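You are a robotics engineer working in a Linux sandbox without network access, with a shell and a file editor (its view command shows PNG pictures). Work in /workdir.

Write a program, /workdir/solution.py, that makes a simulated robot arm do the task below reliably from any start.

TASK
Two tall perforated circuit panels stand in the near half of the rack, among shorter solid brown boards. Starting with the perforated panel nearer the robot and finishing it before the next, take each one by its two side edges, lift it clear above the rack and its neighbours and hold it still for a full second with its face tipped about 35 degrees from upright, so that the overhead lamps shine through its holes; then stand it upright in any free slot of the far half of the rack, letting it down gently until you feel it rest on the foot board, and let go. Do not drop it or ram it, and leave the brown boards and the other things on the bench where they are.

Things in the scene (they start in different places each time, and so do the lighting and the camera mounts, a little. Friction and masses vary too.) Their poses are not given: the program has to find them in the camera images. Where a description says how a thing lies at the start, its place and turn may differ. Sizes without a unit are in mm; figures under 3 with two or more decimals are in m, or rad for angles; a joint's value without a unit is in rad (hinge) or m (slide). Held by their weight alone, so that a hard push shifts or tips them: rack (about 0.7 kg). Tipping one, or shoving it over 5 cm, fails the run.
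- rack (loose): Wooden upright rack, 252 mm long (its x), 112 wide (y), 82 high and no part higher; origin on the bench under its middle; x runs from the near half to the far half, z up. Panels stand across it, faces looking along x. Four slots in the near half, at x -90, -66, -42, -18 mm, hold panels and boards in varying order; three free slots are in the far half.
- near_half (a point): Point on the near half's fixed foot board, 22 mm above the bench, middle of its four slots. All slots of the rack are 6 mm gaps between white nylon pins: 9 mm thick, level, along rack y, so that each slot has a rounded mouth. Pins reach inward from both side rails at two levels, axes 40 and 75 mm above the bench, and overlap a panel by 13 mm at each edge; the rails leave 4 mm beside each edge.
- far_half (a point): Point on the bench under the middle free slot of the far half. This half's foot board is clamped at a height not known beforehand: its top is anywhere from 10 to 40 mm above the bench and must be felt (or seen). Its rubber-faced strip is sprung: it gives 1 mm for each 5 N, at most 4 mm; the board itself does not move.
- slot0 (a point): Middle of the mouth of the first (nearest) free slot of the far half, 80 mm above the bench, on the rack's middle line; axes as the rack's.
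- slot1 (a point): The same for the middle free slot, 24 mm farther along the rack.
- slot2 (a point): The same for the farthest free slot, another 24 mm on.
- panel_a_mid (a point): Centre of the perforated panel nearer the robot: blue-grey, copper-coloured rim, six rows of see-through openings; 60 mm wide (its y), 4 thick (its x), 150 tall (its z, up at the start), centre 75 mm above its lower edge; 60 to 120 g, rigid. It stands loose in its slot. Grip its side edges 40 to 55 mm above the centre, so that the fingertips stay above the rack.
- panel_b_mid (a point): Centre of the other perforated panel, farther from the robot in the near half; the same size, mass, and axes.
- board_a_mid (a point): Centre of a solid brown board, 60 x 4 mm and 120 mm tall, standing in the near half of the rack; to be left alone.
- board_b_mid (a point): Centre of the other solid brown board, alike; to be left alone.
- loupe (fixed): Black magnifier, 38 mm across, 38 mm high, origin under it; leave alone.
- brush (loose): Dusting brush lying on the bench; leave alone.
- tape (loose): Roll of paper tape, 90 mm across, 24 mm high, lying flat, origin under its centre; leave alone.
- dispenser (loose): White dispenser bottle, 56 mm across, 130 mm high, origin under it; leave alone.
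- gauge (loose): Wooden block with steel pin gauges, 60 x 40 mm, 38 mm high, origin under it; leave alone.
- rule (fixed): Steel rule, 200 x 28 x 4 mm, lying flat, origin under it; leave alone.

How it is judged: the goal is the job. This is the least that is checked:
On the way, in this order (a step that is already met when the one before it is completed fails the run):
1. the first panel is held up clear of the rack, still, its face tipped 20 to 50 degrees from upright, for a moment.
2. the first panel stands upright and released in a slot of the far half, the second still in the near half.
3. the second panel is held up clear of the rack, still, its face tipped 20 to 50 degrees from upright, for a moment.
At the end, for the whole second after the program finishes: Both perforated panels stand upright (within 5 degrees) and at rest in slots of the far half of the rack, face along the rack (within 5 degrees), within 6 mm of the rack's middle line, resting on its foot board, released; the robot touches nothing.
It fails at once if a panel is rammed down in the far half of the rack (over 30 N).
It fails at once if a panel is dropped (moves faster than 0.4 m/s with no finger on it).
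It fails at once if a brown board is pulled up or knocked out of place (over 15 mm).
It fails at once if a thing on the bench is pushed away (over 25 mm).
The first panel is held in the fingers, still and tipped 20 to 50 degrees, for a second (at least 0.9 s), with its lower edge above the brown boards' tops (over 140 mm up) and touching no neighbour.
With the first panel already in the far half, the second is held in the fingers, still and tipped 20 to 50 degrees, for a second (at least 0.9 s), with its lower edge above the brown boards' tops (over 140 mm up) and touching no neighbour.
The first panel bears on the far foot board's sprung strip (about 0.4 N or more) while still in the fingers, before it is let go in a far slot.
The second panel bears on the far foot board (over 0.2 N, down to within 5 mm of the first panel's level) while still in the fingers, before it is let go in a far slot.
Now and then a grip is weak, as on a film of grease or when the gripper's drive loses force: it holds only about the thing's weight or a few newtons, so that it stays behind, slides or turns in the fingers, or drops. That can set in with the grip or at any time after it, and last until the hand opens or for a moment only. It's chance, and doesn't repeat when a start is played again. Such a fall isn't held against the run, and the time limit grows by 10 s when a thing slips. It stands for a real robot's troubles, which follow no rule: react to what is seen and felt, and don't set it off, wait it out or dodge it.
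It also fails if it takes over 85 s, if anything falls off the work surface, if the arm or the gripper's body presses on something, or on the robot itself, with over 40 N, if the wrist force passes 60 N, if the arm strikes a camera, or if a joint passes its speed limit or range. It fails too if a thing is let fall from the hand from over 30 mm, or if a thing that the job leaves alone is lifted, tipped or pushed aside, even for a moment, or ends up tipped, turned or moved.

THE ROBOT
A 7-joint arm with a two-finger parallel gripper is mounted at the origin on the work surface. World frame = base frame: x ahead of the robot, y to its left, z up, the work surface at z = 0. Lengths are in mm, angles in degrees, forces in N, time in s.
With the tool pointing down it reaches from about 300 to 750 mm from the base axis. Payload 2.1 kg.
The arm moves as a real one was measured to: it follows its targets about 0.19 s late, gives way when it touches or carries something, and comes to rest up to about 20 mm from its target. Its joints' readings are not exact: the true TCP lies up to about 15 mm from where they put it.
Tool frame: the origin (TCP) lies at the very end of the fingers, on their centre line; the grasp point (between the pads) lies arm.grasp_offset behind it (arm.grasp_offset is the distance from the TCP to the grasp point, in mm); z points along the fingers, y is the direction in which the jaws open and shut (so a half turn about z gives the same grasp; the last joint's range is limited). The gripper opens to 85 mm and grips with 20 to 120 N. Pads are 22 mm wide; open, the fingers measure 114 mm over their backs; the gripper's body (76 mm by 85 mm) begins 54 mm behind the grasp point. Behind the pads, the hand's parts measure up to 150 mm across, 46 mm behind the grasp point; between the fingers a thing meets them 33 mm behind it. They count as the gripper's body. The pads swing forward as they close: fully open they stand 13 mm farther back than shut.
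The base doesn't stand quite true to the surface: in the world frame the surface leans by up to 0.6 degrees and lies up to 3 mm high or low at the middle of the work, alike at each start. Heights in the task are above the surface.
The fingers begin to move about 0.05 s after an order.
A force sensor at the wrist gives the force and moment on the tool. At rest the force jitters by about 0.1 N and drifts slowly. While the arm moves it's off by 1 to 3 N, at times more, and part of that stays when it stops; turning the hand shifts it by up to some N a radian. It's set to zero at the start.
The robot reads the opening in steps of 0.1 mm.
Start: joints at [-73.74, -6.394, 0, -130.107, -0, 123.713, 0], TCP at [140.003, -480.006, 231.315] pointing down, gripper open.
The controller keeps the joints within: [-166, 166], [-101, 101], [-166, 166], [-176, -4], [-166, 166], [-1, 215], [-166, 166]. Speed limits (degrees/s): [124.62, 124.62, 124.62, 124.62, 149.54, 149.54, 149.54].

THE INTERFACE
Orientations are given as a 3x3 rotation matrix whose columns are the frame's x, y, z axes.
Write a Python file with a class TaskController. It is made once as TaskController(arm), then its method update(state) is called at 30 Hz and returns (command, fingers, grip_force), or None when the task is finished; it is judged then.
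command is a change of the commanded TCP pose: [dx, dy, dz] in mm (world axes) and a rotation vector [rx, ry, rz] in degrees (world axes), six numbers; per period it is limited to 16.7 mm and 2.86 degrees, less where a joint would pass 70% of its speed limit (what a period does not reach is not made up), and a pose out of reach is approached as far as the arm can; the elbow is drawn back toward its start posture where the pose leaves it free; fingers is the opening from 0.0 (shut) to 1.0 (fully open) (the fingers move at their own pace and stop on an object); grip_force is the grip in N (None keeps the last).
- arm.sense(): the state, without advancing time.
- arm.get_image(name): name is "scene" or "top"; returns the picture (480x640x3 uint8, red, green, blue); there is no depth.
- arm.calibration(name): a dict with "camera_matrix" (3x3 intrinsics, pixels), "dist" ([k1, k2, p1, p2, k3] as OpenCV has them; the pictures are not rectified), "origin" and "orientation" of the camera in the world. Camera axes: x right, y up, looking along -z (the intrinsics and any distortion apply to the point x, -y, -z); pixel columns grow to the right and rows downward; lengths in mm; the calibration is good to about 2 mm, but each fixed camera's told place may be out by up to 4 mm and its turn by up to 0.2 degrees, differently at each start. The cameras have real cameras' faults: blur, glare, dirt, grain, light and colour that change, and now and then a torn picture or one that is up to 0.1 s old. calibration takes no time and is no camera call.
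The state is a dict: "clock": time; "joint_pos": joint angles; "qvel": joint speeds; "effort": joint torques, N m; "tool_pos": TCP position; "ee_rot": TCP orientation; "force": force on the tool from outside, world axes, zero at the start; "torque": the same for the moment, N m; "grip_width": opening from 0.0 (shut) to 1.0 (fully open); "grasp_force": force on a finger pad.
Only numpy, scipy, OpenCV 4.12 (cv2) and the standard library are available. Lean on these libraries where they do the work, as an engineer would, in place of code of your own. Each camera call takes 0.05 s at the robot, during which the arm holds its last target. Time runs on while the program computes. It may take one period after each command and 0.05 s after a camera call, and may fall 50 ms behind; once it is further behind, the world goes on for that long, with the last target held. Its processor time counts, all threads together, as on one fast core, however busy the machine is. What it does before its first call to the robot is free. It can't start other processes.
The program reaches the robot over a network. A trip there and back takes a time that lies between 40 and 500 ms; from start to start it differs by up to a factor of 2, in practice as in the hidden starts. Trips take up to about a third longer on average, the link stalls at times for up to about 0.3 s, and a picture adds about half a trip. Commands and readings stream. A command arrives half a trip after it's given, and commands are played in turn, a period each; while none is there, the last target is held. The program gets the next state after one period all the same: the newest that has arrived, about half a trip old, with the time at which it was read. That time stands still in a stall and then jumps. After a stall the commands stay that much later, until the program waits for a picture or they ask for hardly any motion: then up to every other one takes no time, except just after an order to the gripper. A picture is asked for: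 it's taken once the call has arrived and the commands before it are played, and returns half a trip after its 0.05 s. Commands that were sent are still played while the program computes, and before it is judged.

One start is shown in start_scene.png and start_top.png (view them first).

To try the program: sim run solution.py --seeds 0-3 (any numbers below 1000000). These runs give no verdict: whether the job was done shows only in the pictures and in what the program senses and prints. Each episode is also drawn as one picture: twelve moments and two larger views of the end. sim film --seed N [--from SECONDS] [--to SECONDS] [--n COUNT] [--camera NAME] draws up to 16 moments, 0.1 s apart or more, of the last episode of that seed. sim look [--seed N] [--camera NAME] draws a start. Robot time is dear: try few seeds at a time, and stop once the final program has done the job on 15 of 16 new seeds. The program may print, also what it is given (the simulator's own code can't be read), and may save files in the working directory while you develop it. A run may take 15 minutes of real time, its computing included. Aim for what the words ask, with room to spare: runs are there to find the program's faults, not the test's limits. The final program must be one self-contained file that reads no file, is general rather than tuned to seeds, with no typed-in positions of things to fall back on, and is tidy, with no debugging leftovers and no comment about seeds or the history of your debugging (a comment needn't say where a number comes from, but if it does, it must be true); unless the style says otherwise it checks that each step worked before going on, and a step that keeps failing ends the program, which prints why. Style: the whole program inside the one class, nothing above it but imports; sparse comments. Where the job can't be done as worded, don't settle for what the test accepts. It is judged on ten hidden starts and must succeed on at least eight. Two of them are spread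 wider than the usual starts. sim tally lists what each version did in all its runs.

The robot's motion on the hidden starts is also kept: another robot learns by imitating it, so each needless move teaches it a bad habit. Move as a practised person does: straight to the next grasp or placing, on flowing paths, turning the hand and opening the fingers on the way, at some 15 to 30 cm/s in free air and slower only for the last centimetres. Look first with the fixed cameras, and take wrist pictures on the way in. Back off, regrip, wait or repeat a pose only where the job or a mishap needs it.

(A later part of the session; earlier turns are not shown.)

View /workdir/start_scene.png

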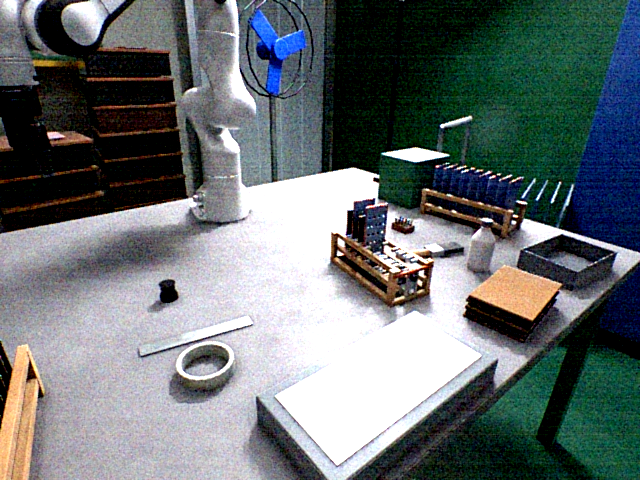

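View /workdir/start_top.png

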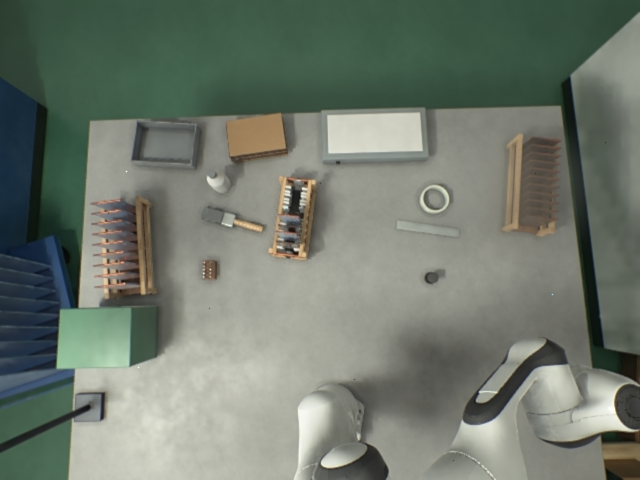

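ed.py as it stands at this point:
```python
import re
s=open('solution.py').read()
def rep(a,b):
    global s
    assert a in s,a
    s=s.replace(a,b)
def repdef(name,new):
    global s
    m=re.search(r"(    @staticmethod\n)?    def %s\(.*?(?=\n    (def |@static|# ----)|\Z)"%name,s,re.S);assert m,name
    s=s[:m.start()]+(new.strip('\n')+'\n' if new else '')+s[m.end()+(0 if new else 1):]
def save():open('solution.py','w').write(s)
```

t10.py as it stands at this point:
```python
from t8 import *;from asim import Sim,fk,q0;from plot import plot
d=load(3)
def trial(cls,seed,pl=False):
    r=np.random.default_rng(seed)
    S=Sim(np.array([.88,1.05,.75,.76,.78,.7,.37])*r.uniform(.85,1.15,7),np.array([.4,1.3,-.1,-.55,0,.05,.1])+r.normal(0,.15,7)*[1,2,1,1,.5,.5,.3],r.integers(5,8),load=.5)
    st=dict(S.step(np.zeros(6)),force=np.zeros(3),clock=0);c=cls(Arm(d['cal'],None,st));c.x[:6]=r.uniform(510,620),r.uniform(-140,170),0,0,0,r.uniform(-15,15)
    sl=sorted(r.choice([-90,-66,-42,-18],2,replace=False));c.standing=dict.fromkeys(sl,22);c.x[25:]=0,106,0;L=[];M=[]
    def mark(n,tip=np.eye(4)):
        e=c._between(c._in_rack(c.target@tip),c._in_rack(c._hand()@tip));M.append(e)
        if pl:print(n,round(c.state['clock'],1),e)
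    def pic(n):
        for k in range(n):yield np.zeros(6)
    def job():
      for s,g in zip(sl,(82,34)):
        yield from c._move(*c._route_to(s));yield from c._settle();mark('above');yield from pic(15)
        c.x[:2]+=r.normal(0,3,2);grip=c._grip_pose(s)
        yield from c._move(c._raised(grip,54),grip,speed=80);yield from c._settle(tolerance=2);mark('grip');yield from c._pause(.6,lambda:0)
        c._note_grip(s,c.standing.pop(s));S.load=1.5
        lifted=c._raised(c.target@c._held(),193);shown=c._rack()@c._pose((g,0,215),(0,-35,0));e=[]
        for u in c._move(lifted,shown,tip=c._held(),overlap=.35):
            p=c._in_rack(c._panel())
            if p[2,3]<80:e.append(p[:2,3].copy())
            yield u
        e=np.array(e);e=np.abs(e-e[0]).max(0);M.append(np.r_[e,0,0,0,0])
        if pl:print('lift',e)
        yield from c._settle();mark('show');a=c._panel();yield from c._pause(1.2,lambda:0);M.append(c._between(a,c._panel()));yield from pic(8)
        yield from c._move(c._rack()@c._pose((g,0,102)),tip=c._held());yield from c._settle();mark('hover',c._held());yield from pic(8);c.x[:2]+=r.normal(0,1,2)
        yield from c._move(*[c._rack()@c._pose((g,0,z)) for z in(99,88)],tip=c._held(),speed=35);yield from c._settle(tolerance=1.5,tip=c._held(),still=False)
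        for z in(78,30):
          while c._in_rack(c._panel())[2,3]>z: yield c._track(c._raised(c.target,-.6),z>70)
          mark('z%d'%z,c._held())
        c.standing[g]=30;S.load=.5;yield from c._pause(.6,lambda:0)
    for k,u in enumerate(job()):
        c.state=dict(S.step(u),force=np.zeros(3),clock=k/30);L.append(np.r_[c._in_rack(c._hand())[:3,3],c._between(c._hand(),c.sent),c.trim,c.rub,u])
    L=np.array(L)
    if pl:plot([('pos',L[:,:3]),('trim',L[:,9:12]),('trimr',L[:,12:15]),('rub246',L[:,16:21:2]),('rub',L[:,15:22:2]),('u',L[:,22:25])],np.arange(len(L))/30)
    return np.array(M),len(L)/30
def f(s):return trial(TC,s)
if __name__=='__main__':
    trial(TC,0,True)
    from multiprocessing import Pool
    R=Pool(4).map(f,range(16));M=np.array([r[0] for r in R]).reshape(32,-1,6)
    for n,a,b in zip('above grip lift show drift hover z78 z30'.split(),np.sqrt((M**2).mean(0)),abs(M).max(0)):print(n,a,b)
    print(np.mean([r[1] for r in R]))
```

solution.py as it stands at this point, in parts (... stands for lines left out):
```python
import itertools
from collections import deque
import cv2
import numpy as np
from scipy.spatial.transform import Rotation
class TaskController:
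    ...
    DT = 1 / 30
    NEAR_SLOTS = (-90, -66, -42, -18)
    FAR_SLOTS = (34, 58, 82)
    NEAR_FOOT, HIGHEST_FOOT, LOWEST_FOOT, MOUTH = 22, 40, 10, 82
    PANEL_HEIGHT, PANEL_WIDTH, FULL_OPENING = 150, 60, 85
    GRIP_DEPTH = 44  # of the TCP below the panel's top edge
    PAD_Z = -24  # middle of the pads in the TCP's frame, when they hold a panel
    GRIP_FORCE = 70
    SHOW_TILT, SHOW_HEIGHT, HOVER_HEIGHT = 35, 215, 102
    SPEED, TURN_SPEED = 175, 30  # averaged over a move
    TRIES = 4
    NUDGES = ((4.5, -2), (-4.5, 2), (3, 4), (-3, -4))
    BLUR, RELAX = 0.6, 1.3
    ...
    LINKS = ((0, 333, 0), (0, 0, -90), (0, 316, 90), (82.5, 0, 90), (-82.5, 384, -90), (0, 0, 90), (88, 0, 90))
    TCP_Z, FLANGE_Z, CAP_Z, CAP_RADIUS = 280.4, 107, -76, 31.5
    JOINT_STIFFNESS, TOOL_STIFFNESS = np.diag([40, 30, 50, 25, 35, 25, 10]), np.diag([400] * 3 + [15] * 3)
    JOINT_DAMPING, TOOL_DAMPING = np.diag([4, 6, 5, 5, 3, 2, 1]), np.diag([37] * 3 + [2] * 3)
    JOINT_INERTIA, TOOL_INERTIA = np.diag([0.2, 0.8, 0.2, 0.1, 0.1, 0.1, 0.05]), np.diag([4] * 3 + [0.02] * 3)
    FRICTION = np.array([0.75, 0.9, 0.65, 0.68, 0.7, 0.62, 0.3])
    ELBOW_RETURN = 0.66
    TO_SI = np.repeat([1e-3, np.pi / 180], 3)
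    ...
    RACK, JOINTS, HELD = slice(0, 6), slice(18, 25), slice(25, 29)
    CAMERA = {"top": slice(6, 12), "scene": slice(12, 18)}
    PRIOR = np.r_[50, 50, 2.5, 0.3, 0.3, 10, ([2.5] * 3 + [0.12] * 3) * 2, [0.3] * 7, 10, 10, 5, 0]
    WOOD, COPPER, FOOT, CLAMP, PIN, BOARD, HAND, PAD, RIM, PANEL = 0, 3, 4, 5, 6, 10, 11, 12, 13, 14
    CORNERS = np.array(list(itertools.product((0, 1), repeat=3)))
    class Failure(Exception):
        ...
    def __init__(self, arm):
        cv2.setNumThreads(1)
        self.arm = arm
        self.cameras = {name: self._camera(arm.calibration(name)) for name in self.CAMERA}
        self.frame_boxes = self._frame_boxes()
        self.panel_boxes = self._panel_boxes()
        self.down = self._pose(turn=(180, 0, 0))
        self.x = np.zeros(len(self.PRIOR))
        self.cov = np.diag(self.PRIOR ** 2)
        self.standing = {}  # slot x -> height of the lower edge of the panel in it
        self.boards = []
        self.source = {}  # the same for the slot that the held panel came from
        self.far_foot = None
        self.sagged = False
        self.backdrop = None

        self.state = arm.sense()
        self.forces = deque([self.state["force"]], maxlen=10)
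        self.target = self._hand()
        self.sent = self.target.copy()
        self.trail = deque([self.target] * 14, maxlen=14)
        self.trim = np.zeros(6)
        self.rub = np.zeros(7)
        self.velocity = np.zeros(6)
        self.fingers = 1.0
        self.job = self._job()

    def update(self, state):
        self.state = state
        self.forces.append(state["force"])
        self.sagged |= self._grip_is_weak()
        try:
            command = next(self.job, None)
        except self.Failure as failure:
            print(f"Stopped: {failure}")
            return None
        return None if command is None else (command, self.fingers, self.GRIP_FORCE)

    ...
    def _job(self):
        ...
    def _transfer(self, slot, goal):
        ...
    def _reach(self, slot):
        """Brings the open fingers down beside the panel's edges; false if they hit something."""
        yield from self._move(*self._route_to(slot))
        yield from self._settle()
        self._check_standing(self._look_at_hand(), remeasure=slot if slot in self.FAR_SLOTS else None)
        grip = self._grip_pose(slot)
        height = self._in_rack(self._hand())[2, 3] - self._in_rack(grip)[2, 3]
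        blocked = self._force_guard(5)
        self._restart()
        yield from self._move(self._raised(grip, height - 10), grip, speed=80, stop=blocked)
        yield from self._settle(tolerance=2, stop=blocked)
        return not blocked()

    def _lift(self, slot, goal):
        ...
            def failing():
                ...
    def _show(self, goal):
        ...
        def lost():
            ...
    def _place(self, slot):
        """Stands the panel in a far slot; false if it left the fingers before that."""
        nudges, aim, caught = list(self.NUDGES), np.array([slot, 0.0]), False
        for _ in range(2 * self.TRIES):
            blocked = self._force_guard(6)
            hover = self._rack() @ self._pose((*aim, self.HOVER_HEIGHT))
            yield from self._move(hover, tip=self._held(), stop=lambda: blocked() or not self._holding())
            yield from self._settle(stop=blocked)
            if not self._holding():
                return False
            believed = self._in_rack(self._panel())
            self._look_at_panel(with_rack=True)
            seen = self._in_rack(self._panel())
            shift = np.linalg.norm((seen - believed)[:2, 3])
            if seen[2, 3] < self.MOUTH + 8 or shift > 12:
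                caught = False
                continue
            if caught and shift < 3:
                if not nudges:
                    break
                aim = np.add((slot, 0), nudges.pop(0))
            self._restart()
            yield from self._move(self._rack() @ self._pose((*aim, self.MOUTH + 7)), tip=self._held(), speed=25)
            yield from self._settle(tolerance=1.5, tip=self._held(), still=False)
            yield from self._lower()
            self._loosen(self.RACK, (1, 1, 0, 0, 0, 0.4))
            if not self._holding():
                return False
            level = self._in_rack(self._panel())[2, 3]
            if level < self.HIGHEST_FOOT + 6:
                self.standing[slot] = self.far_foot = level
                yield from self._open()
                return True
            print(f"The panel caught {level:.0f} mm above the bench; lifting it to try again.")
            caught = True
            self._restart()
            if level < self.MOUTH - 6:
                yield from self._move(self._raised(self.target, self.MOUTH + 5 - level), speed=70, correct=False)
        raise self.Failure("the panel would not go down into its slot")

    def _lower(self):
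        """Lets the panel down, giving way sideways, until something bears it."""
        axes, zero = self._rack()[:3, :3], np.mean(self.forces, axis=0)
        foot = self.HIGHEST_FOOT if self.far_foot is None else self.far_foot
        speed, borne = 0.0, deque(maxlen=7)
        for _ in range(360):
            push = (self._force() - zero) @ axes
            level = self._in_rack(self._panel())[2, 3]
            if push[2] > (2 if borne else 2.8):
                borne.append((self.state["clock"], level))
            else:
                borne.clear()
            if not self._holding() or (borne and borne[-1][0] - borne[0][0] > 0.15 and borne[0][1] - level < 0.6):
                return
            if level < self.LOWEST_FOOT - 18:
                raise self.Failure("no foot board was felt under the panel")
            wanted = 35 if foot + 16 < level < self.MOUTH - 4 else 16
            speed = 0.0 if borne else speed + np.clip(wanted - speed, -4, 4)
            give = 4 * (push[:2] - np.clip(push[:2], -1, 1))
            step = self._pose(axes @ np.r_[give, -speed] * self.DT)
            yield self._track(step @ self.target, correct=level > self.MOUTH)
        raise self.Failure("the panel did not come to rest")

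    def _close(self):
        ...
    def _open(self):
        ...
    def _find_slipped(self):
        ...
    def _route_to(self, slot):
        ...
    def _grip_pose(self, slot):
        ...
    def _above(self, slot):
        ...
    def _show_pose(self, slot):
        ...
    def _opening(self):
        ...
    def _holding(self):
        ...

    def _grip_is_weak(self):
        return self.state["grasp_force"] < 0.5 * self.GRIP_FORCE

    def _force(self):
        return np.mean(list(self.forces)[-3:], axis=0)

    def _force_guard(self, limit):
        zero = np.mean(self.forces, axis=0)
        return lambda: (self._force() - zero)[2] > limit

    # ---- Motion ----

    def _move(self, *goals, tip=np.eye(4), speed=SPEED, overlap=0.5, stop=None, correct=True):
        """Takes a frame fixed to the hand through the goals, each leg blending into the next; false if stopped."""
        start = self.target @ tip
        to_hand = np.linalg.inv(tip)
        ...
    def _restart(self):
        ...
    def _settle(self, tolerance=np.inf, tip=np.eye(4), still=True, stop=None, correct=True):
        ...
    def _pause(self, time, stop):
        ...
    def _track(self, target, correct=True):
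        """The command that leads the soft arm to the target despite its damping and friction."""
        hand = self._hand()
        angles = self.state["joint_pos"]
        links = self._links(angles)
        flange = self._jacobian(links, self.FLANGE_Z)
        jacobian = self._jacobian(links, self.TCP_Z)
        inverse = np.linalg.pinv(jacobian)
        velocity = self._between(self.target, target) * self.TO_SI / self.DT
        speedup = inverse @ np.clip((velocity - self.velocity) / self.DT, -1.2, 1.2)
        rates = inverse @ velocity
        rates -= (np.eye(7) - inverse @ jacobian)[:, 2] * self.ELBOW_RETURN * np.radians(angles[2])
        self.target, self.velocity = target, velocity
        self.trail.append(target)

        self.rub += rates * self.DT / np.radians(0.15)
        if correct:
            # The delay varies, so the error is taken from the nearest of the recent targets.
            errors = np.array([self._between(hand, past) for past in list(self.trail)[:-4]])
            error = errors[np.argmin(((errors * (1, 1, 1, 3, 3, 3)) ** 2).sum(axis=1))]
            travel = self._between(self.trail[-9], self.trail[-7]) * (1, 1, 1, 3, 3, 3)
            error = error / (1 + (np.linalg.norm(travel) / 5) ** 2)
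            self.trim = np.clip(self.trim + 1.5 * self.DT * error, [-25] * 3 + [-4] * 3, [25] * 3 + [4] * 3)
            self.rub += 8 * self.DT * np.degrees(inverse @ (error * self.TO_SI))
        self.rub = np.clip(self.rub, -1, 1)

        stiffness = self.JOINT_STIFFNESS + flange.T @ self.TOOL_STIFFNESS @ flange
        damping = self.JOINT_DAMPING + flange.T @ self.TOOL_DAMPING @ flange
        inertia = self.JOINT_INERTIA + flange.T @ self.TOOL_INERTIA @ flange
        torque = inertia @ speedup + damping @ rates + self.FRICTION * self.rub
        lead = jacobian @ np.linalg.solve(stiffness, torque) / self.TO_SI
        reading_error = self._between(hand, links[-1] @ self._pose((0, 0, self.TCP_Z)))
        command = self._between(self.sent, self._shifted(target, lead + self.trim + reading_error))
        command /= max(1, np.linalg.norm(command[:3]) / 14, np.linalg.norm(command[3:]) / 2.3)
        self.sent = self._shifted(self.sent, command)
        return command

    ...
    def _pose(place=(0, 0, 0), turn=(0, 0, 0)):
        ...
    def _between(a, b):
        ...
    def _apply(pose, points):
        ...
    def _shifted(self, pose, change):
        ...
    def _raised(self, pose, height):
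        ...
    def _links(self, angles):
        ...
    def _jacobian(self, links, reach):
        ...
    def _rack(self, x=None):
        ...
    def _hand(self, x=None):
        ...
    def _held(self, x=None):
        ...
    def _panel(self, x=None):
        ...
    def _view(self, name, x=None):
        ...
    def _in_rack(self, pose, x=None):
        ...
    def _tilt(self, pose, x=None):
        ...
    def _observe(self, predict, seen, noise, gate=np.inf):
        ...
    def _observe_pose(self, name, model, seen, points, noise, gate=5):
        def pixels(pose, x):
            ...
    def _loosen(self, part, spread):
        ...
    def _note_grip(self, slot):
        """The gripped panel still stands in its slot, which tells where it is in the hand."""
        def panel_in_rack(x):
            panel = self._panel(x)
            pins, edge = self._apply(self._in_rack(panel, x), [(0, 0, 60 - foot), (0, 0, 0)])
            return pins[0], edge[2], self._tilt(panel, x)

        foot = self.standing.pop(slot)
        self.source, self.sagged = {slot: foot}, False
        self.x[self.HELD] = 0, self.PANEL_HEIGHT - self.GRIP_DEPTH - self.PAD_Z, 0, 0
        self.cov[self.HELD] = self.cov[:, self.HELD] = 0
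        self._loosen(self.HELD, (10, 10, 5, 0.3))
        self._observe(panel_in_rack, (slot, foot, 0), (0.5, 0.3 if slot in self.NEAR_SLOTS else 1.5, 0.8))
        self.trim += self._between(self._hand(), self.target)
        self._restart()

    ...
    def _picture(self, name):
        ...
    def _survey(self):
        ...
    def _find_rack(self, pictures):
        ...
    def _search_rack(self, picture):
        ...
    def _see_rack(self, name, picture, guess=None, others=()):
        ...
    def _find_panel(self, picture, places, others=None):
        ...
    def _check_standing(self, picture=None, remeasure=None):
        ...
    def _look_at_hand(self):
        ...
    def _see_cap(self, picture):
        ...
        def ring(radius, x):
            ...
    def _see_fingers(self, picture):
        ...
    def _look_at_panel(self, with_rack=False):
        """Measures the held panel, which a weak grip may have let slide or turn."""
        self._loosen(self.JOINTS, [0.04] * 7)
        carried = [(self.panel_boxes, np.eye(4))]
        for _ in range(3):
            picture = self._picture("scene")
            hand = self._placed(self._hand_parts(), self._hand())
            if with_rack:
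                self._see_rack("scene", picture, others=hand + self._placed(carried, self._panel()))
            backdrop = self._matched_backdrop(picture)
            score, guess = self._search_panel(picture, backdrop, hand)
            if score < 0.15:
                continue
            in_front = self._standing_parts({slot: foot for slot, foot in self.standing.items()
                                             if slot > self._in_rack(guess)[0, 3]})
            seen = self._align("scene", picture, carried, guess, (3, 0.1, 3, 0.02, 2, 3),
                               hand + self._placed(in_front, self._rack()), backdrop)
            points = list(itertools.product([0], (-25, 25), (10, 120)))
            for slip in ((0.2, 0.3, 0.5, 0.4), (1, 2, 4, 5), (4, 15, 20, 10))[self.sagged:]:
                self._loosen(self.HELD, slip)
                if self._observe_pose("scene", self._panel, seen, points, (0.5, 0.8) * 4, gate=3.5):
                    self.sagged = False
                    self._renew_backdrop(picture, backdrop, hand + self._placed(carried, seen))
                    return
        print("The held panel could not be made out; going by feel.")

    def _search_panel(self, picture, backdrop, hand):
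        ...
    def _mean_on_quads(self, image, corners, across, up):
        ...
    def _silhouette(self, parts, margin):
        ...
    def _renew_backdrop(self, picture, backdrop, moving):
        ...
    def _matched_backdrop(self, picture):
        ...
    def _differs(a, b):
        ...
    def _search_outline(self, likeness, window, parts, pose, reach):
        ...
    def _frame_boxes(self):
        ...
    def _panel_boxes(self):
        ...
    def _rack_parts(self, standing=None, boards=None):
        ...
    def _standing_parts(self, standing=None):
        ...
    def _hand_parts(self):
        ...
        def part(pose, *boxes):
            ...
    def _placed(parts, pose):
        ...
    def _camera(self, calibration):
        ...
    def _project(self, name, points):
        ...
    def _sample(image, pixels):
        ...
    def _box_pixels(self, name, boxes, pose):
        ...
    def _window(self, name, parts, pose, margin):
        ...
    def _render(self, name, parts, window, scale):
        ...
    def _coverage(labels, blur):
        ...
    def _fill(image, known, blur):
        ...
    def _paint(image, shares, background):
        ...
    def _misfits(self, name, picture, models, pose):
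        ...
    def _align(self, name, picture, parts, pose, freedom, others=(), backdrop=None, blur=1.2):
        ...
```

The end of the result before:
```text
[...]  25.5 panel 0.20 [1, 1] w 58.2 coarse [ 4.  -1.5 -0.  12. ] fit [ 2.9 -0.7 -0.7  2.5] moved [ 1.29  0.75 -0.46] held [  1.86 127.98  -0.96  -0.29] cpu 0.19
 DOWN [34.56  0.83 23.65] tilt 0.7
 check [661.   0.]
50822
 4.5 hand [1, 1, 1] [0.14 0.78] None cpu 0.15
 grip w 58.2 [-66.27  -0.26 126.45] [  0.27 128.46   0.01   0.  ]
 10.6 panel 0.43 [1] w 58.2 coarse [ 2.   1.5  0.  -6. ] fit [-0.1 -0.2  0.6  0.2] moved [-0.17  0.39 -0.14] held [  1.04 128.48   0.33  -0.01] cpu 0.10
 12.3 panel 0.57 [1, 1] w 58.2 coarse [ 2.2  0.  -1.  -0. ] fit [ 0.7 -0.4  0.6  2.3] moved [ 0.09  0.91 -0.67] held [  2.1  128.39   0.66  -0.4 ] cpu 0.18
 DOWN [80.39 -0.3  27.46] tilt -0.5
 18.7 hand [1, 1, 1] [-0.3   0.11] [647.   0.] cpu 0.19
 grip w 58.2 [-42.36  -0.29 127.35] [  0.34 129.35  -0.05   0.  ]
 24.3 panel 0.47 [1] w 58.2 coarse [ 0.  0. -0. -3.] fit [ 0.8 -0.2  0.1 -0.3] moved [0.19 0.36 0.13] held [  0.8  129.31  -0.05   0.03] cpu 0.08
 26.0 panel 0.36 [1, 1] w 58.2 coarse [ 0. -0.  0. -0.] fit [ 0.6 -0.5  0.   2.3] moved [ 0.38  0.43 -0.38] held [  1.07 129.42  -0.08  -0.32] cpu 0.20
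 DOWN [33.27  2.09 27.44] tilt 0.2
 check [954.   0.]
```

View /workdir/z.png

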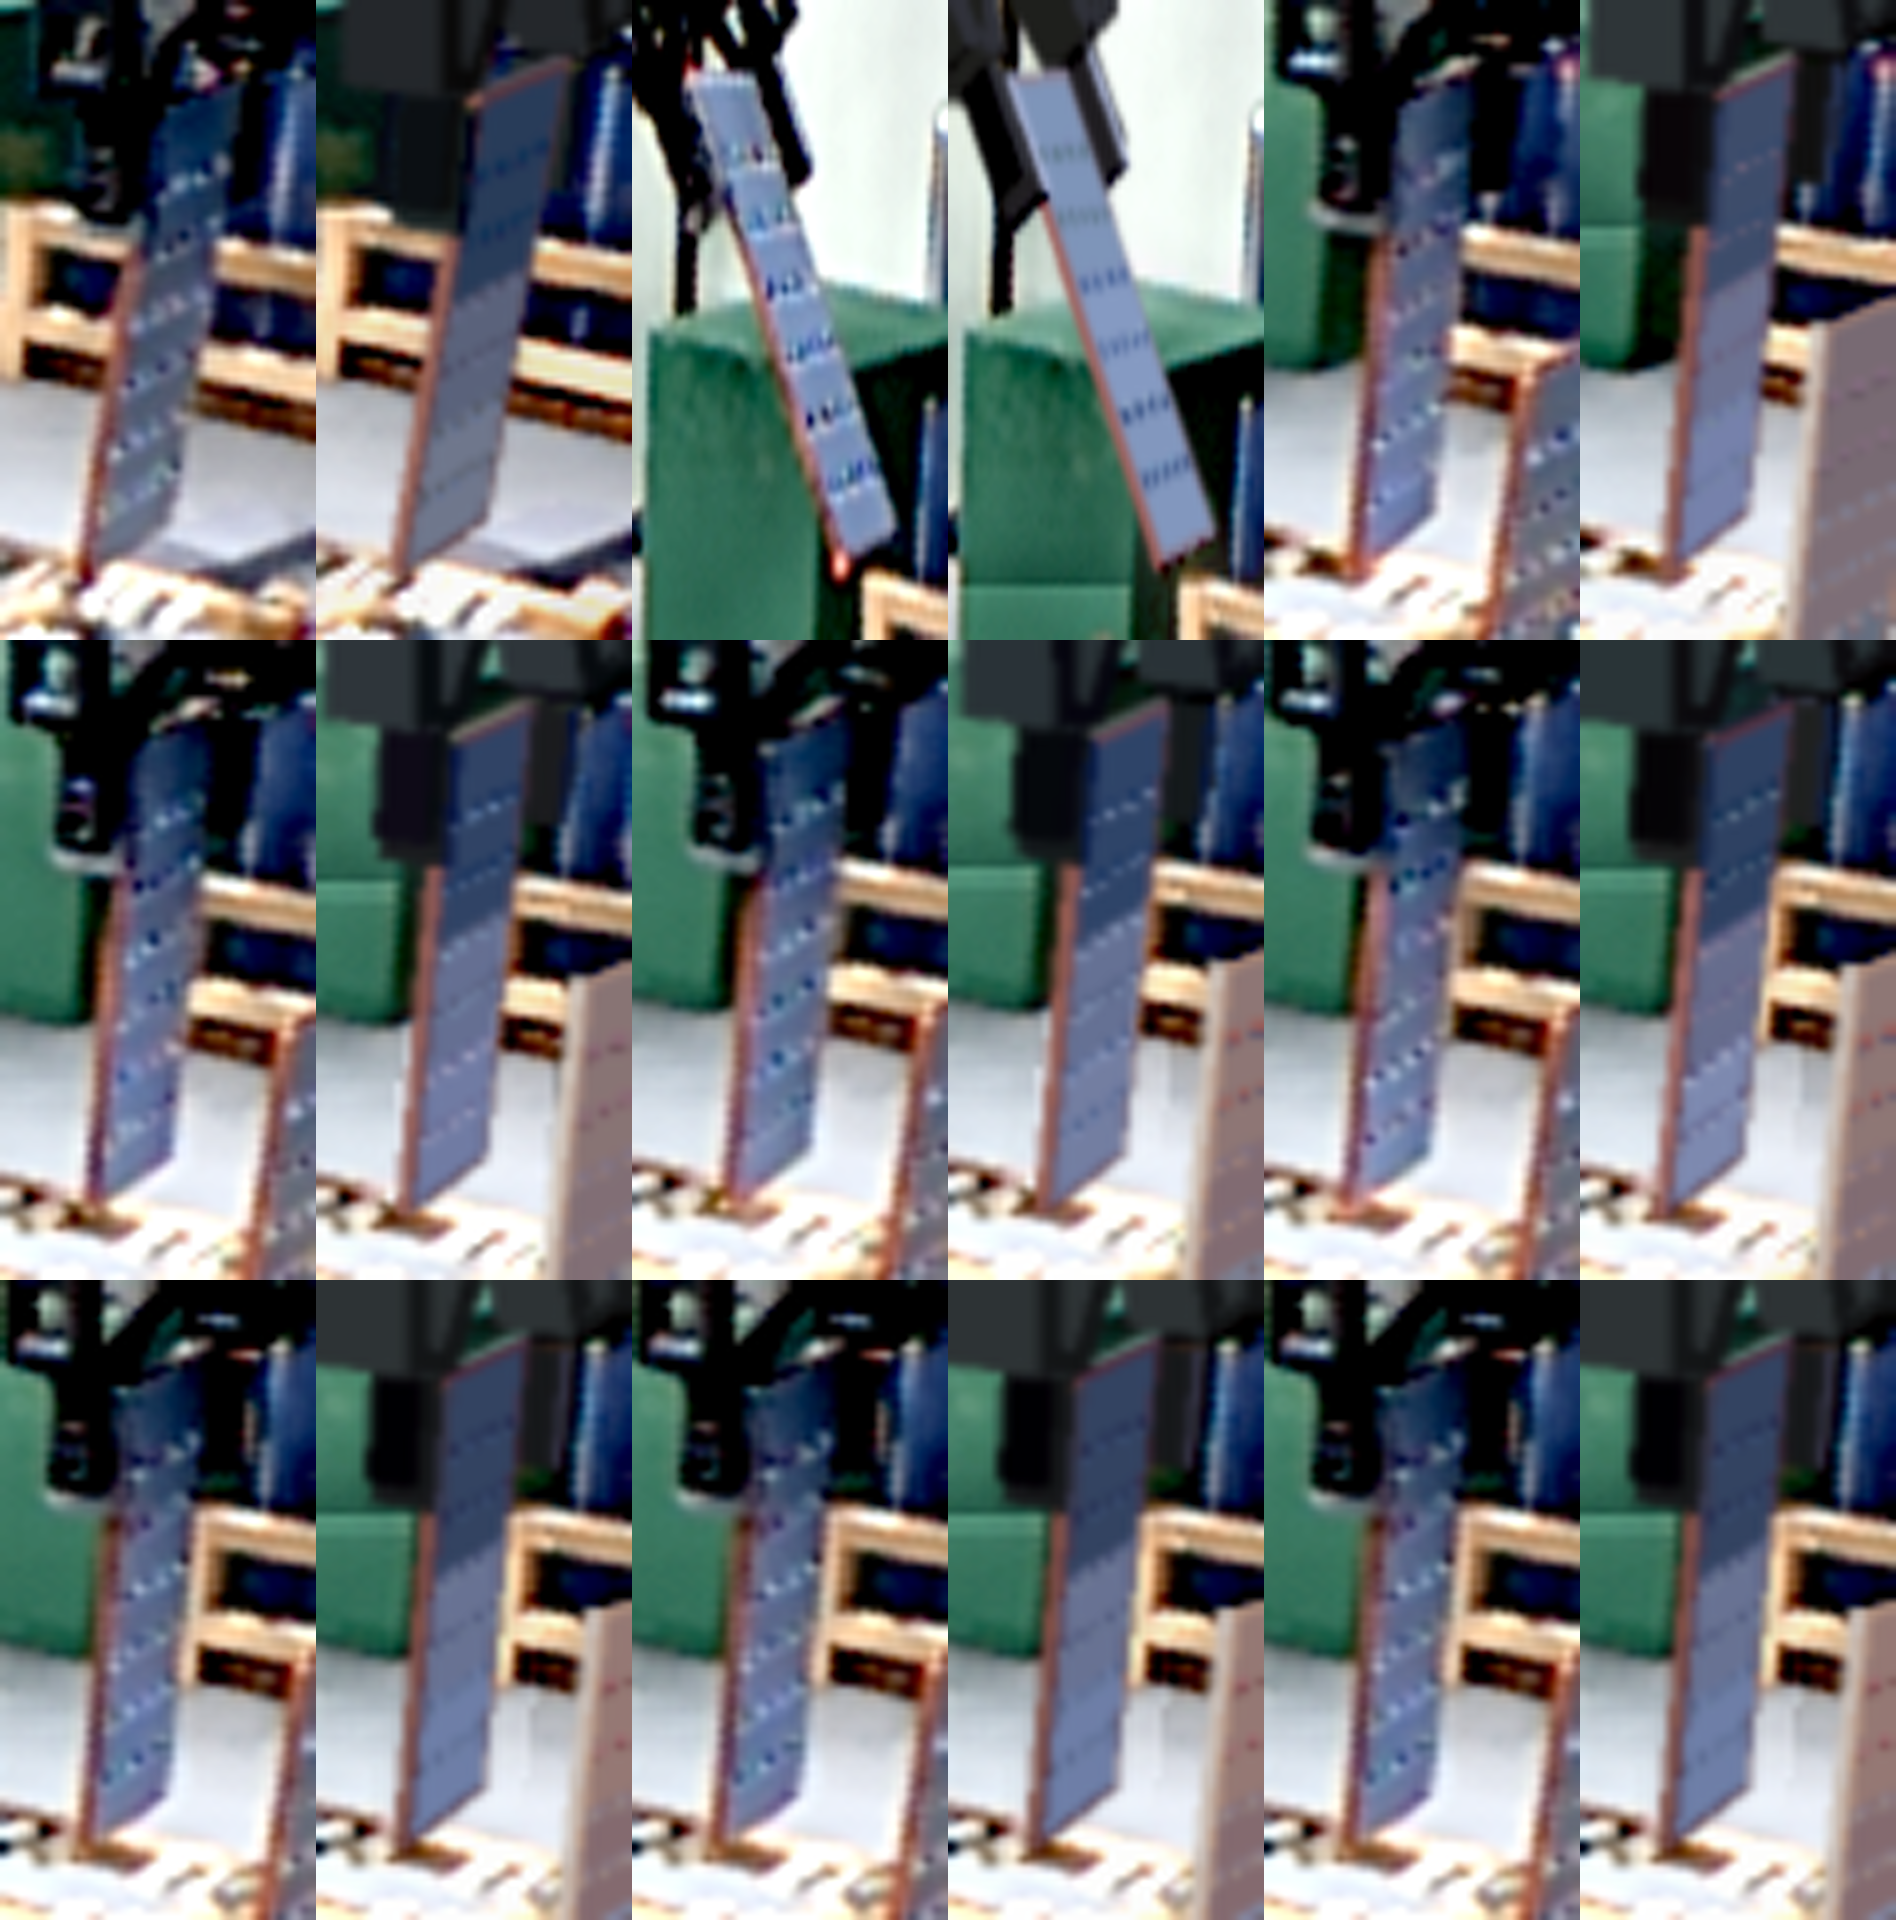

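```bash
cd /workdir; cat > e3.py <<'E'
from ed import *
rep("""            if level < self.HIGHEST_FOOT + 6:
""","""            # A skewed panel can wedge in the lower pins, just above the highest foot board.
            expected = self.HIGHEST_FOOT + 1.5 if self.far_foot is None else self.far_foot + 4
            if level < expected or (level < self.HIGHEST_FOOT + 4 and abs(level - caught_at) < 1):
""")
rep("nudges, aim, caught = list(self.NUDGES), np.array([slot, 0.0]), False","nudges, aim, caught_at = list(self.NUDGES), np.array([slot, 0.0]), 0")
rep("                caught = False\n","                caught_at = 0\n")
rep("if caught and shift < 3:","if caught_at > self.MOUTH - 20 and shift < 3:")
rep("            caught = True\n","            caught_at, self.sagged = level, True\n")
rep("axes, zero = self._rack()[:3, :3], np.mean(self.forces, axis=0)","axes, zero = self._rack()[:3, :3], np.mean(self.loads, axis=0)")
rep("""            push = (self._force() - zero) @ axes
""","""            push, moment = (self._load() - zero) @ axes
""")
rep("            if push[2] > (2 if borne else 2.8):","            firm = 5 if abs(level - self.HIGHEST_FOOT - 1) < 4 else 2.8\n            if push[2] > firm - 0.8 * bool(borne):")
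rep("""            step = self._pose(axes @ np.r_[give, -speed] * self.DT)
            yield self._track(step @ self.target, correct=level > self.MOUTH)
""","""            turn = 40 * (moment[2] - np.clip(moment[2], -0.04, 0.04))
            step = np.r_[axes @ np.r_[give, -speed], axes[:, 2] * turn] * self.DT
            yield self._track(self._shifted(self.target, step), correct=level > self.MOUTH)
""")
rep("giving way sideways,","giving way to the pins,")
rep('self.forces = deque([self.state["force"]], maxlen=10)','self.loads = deque(maxlen=10)')
rep('self.forces.append(state["force"])','self.loads.append((state["force"], state["torque"]))')
repdef("_force",'''
    def _load(self):
        return np.mean(list(self.loads)[-3:], axis=0)
''')
repdef("_force_guard",'''
    def _force_guard(self, limit):
        zero = np.mean(self.loads, axis=0)
        return lambda: (self._load() - zero)[0, 2] > limit
''')
rep("self.sagged |= self._grip_is_weak()","self.sagged |= self._grip_is_weak() or abs(self._opening() - self.gripped_width) > 0.25")
rep("        self.sagged = False\n        self.backdrop","        self.gripped_width = 0.0\n        self.sagged = False\n        self.backdrop")
rep("self.source, self.sagged = {slot: foot}, False","self.source, self.gripped_width, self.sagged = {slot: foot}, self._opening(), False")
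rep("                    self.sagged = False\n","                    self.gripped_width, self.sagged = self._opening(), False\n")
import ed;ed.s=ed.s.replace("self.sagged","self.unsure")
save()
E
python3 e3.py; for z in -72 -76 -80 -86; do sed -i "s/280.4, 107, -[0-9]*, 31.5/280.4, 107, $z, 31.5/" solution.py; echo $z; OMP_NUM_THREADS=1 python3 replay.py 92893 91975 50822 | grep -E "panel" | sed 's/.*moved//' | sed -n '1,2p;5,6p;9,10p'; done
cat > t19.py <<'E'
import re,numpy as np,sys
src=open('solution.py').read();h=open('t10.py').read().split('def f(s)')[0]
h=h.replace("c.x[25:]=0,106,0","c.x[25:]=0,130,0,0").replace("c._note_grip(s,c.standing.pop(s))","c._note_grip(s)").replace("force=np.zeros(3)","force=np.zeros(3),grip_width=.7").replace("grip=c._grip_pose(s)","grip=c._grip_pose(s);c._restart()")
h=h.replace("yield from c._move(*[c._rack()@c._pose((g,0,z)) for z in(99,88)],tip=c._held(),speed=35)","c._restart();yield from c._move(c._rack()@c._pose((g,0,89)),tip=c._held(),speed=25)")
exec(h)
def ev(a):
    p,seed=a;s=src.replace("1.5 * self.DT * error","%f * self.DT * error"%p[0]).replace("8 * self.DT * np.deg","%f * self.DT * np.deg"%p[1]).replace("inertia @ speedup + damping @ rates + self.FRICTION","%f*inertia @ speedup + %f*damping @ rates + %f*self.FRICTION"%tuple(p[2:5])).replace("np.radians(0.15)","np.radians(%f)"%p[5]).replace("travel) / 5)","travel) / %f)"%p[6])
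    g={};exec(s,g);return trial(g['TaskController'],seed)
from multiprocessing import Pool
def score(pool,p):
    R=pool.map(ev,[(p,s) for s in range(8)]);M=np.array([r[0] for r in R]).reshape(16,-1,6);r=np.sqrt((M**2).mean(0));T=np.mean([x[1] for x in R])
    return r[1,:3].sum()*.5+r[2,:2].sum()*.7+r[4,:3].sum()*.15+2*r[6,:2].sum()+r[7,:2].sum()+.5*T,r[:,:3].ravel(),T
with Pool(4) as pool:
    p=np.array([1.5,8,1,1,1,.15,5]);cur=score(pool,p);print(cur,flush=True)
    for it in range(2):
      for i,f in enumerate((1.4,1.7,1.3,1.1,1.12,1.7,1.7)):
        for m in(f,1/f):
            q=p.copy();q[i]*=m;v=score(pool,q)
            if v[0]<cur[0]:p,cur=q,v;break
      print(p,cur,flush=True)
E
OMP_NUM_THREADS=1 python3 t19.py
```

```text
-72
 [0.52 1.63 0.87] held [  0.58 128.66  -0.04   0.11] cpu 0.10
 [-0.15  1.76  0.49] held [  1.27 128.34   0.14  -0.04] cpu 0.15
 [-0.55  1.19  0.99] held [  1.57 127.83   0.27  -0.08] cpu 0.08
 [ 0.16  1.   -1.24] held [  3.9  127.23   0.21  -0.31] cpu 0.15
 [-0.18  0.84  0.2 ] held [  0.61 128.59   0.32  -0.01] cpu 0.11
 [ 0.2   1.07 -0.72] held [  1.77 128.47   0.64  -0.42] cpu 0.20
-76
 [0.59 1.66 0.83] held [  0.36 129.18   0.06   0.1 ] cpu 0.10
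 [-0.27  2.25  0.86] held [  1.05 128.78   0.31  -0.01] cpu 0.14
 [-0.51  1.26  0.97] held [  1.4  127.87   0.33  -0.09] cpu 0.07
 [ 0.13  1.   -1.26] held [  3.78 127.26   0.3   -0.32] cpu 0.15
 [-0.17  0.39 -0.14] held [  1.04 128.48   0.33  -0.01] cpu 0.12
 [ 0.09  0.91 -0.67] held [  2.1  128.39   0.66  -0.4 ] cpu 0.21
-80
 [0.84 2.   0.86] held [  0.4  129.29   0.07   0.08] cpu 0.06
 [-0.43  2.19  0.96] held [  0.99 128.95   0.4   -0.02] cpu 0.15
 [-0.42  1.32  0.94] held [  1.32 127.96   0.34  -0.09] cpu 0.08
 [ 0.07  1.03 -1.26] held [  3.74 127.35   0.34  -0.32] cpu 0.15
 [-0.16 -0.15 -0.49] held [  1.42 128.36   0.32  -0.01] cpu 0.11
 [-0.02  0.76 -0.62] held [  2.39 128.29   0.65  -0.38] cpu 0.20
-86
 [1.   2.37 0.89] held [  0.64 129.21   0.2    0.1 ] cpu 0.06
 [-0.55  2.1   1.06] held [  1.09 128.94   0.58  -0.02] cpu 0.13
 [-0.24  1.65  0.93] held [  1.39 128.14   0.39  -0.07] cpu 0.08
 [ 0.03  1.04 -1.2 ] held [  3.75 127.54   0.41  -0.32] cpu 0.16
 [-0.09 -0.86 -0.98] held [  1.88 128.21   0.27   0.01] cpu 0.11
 [-0.16  0.56 -0.54] held [  2.71 128.16   0.62  -0.34] cpu 0.21
(np.float64(23.398173351351723), array([0.83, 1.13, 2.29, 0.56, 0.54, 1.7 , 1.66, 1.68, 0.  , 3.56, 1.14, 1.93, 2.51, 1.07, 1.79, 3.33, 1.36, 3.34, 0.68, 0.55, 4.31, 0.41, 0.7 , 4.32]), np.float64(30.575))
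[1.5  4.71 1.   0.91 1.12 0.26 8.5 ] (np.float64(22.578839639488756), array([0.88, 0.89, 1.8 , 0.55, 0.46, 1.62, 1.52, 1.62, 0.  , 3.76, 1.35, 2.05, 1.61, 1.37, 1.88, 2.93, 1.22, 2.93, 0.54, 0.39, 4.22, 0.26, 0.74, 4.15]), np.float64(30.9375))
[ 1.07  8.    1.    0.91  1.    0.43 14.45] (np.float64(22.051662995784426), array([1.11, 0.8 , 1.52, 0.57, 0.53, 1.43, 1.5 , 1.57, 0.  , 3.46, 2.07, 2.11, 1.94, 1.79, 1.25, 2.51, 1.07, 3.09, 0.47, 0.34, 4.44, 0.26, 0.53, 4.34]), np.float64(30.966666666666665))
```

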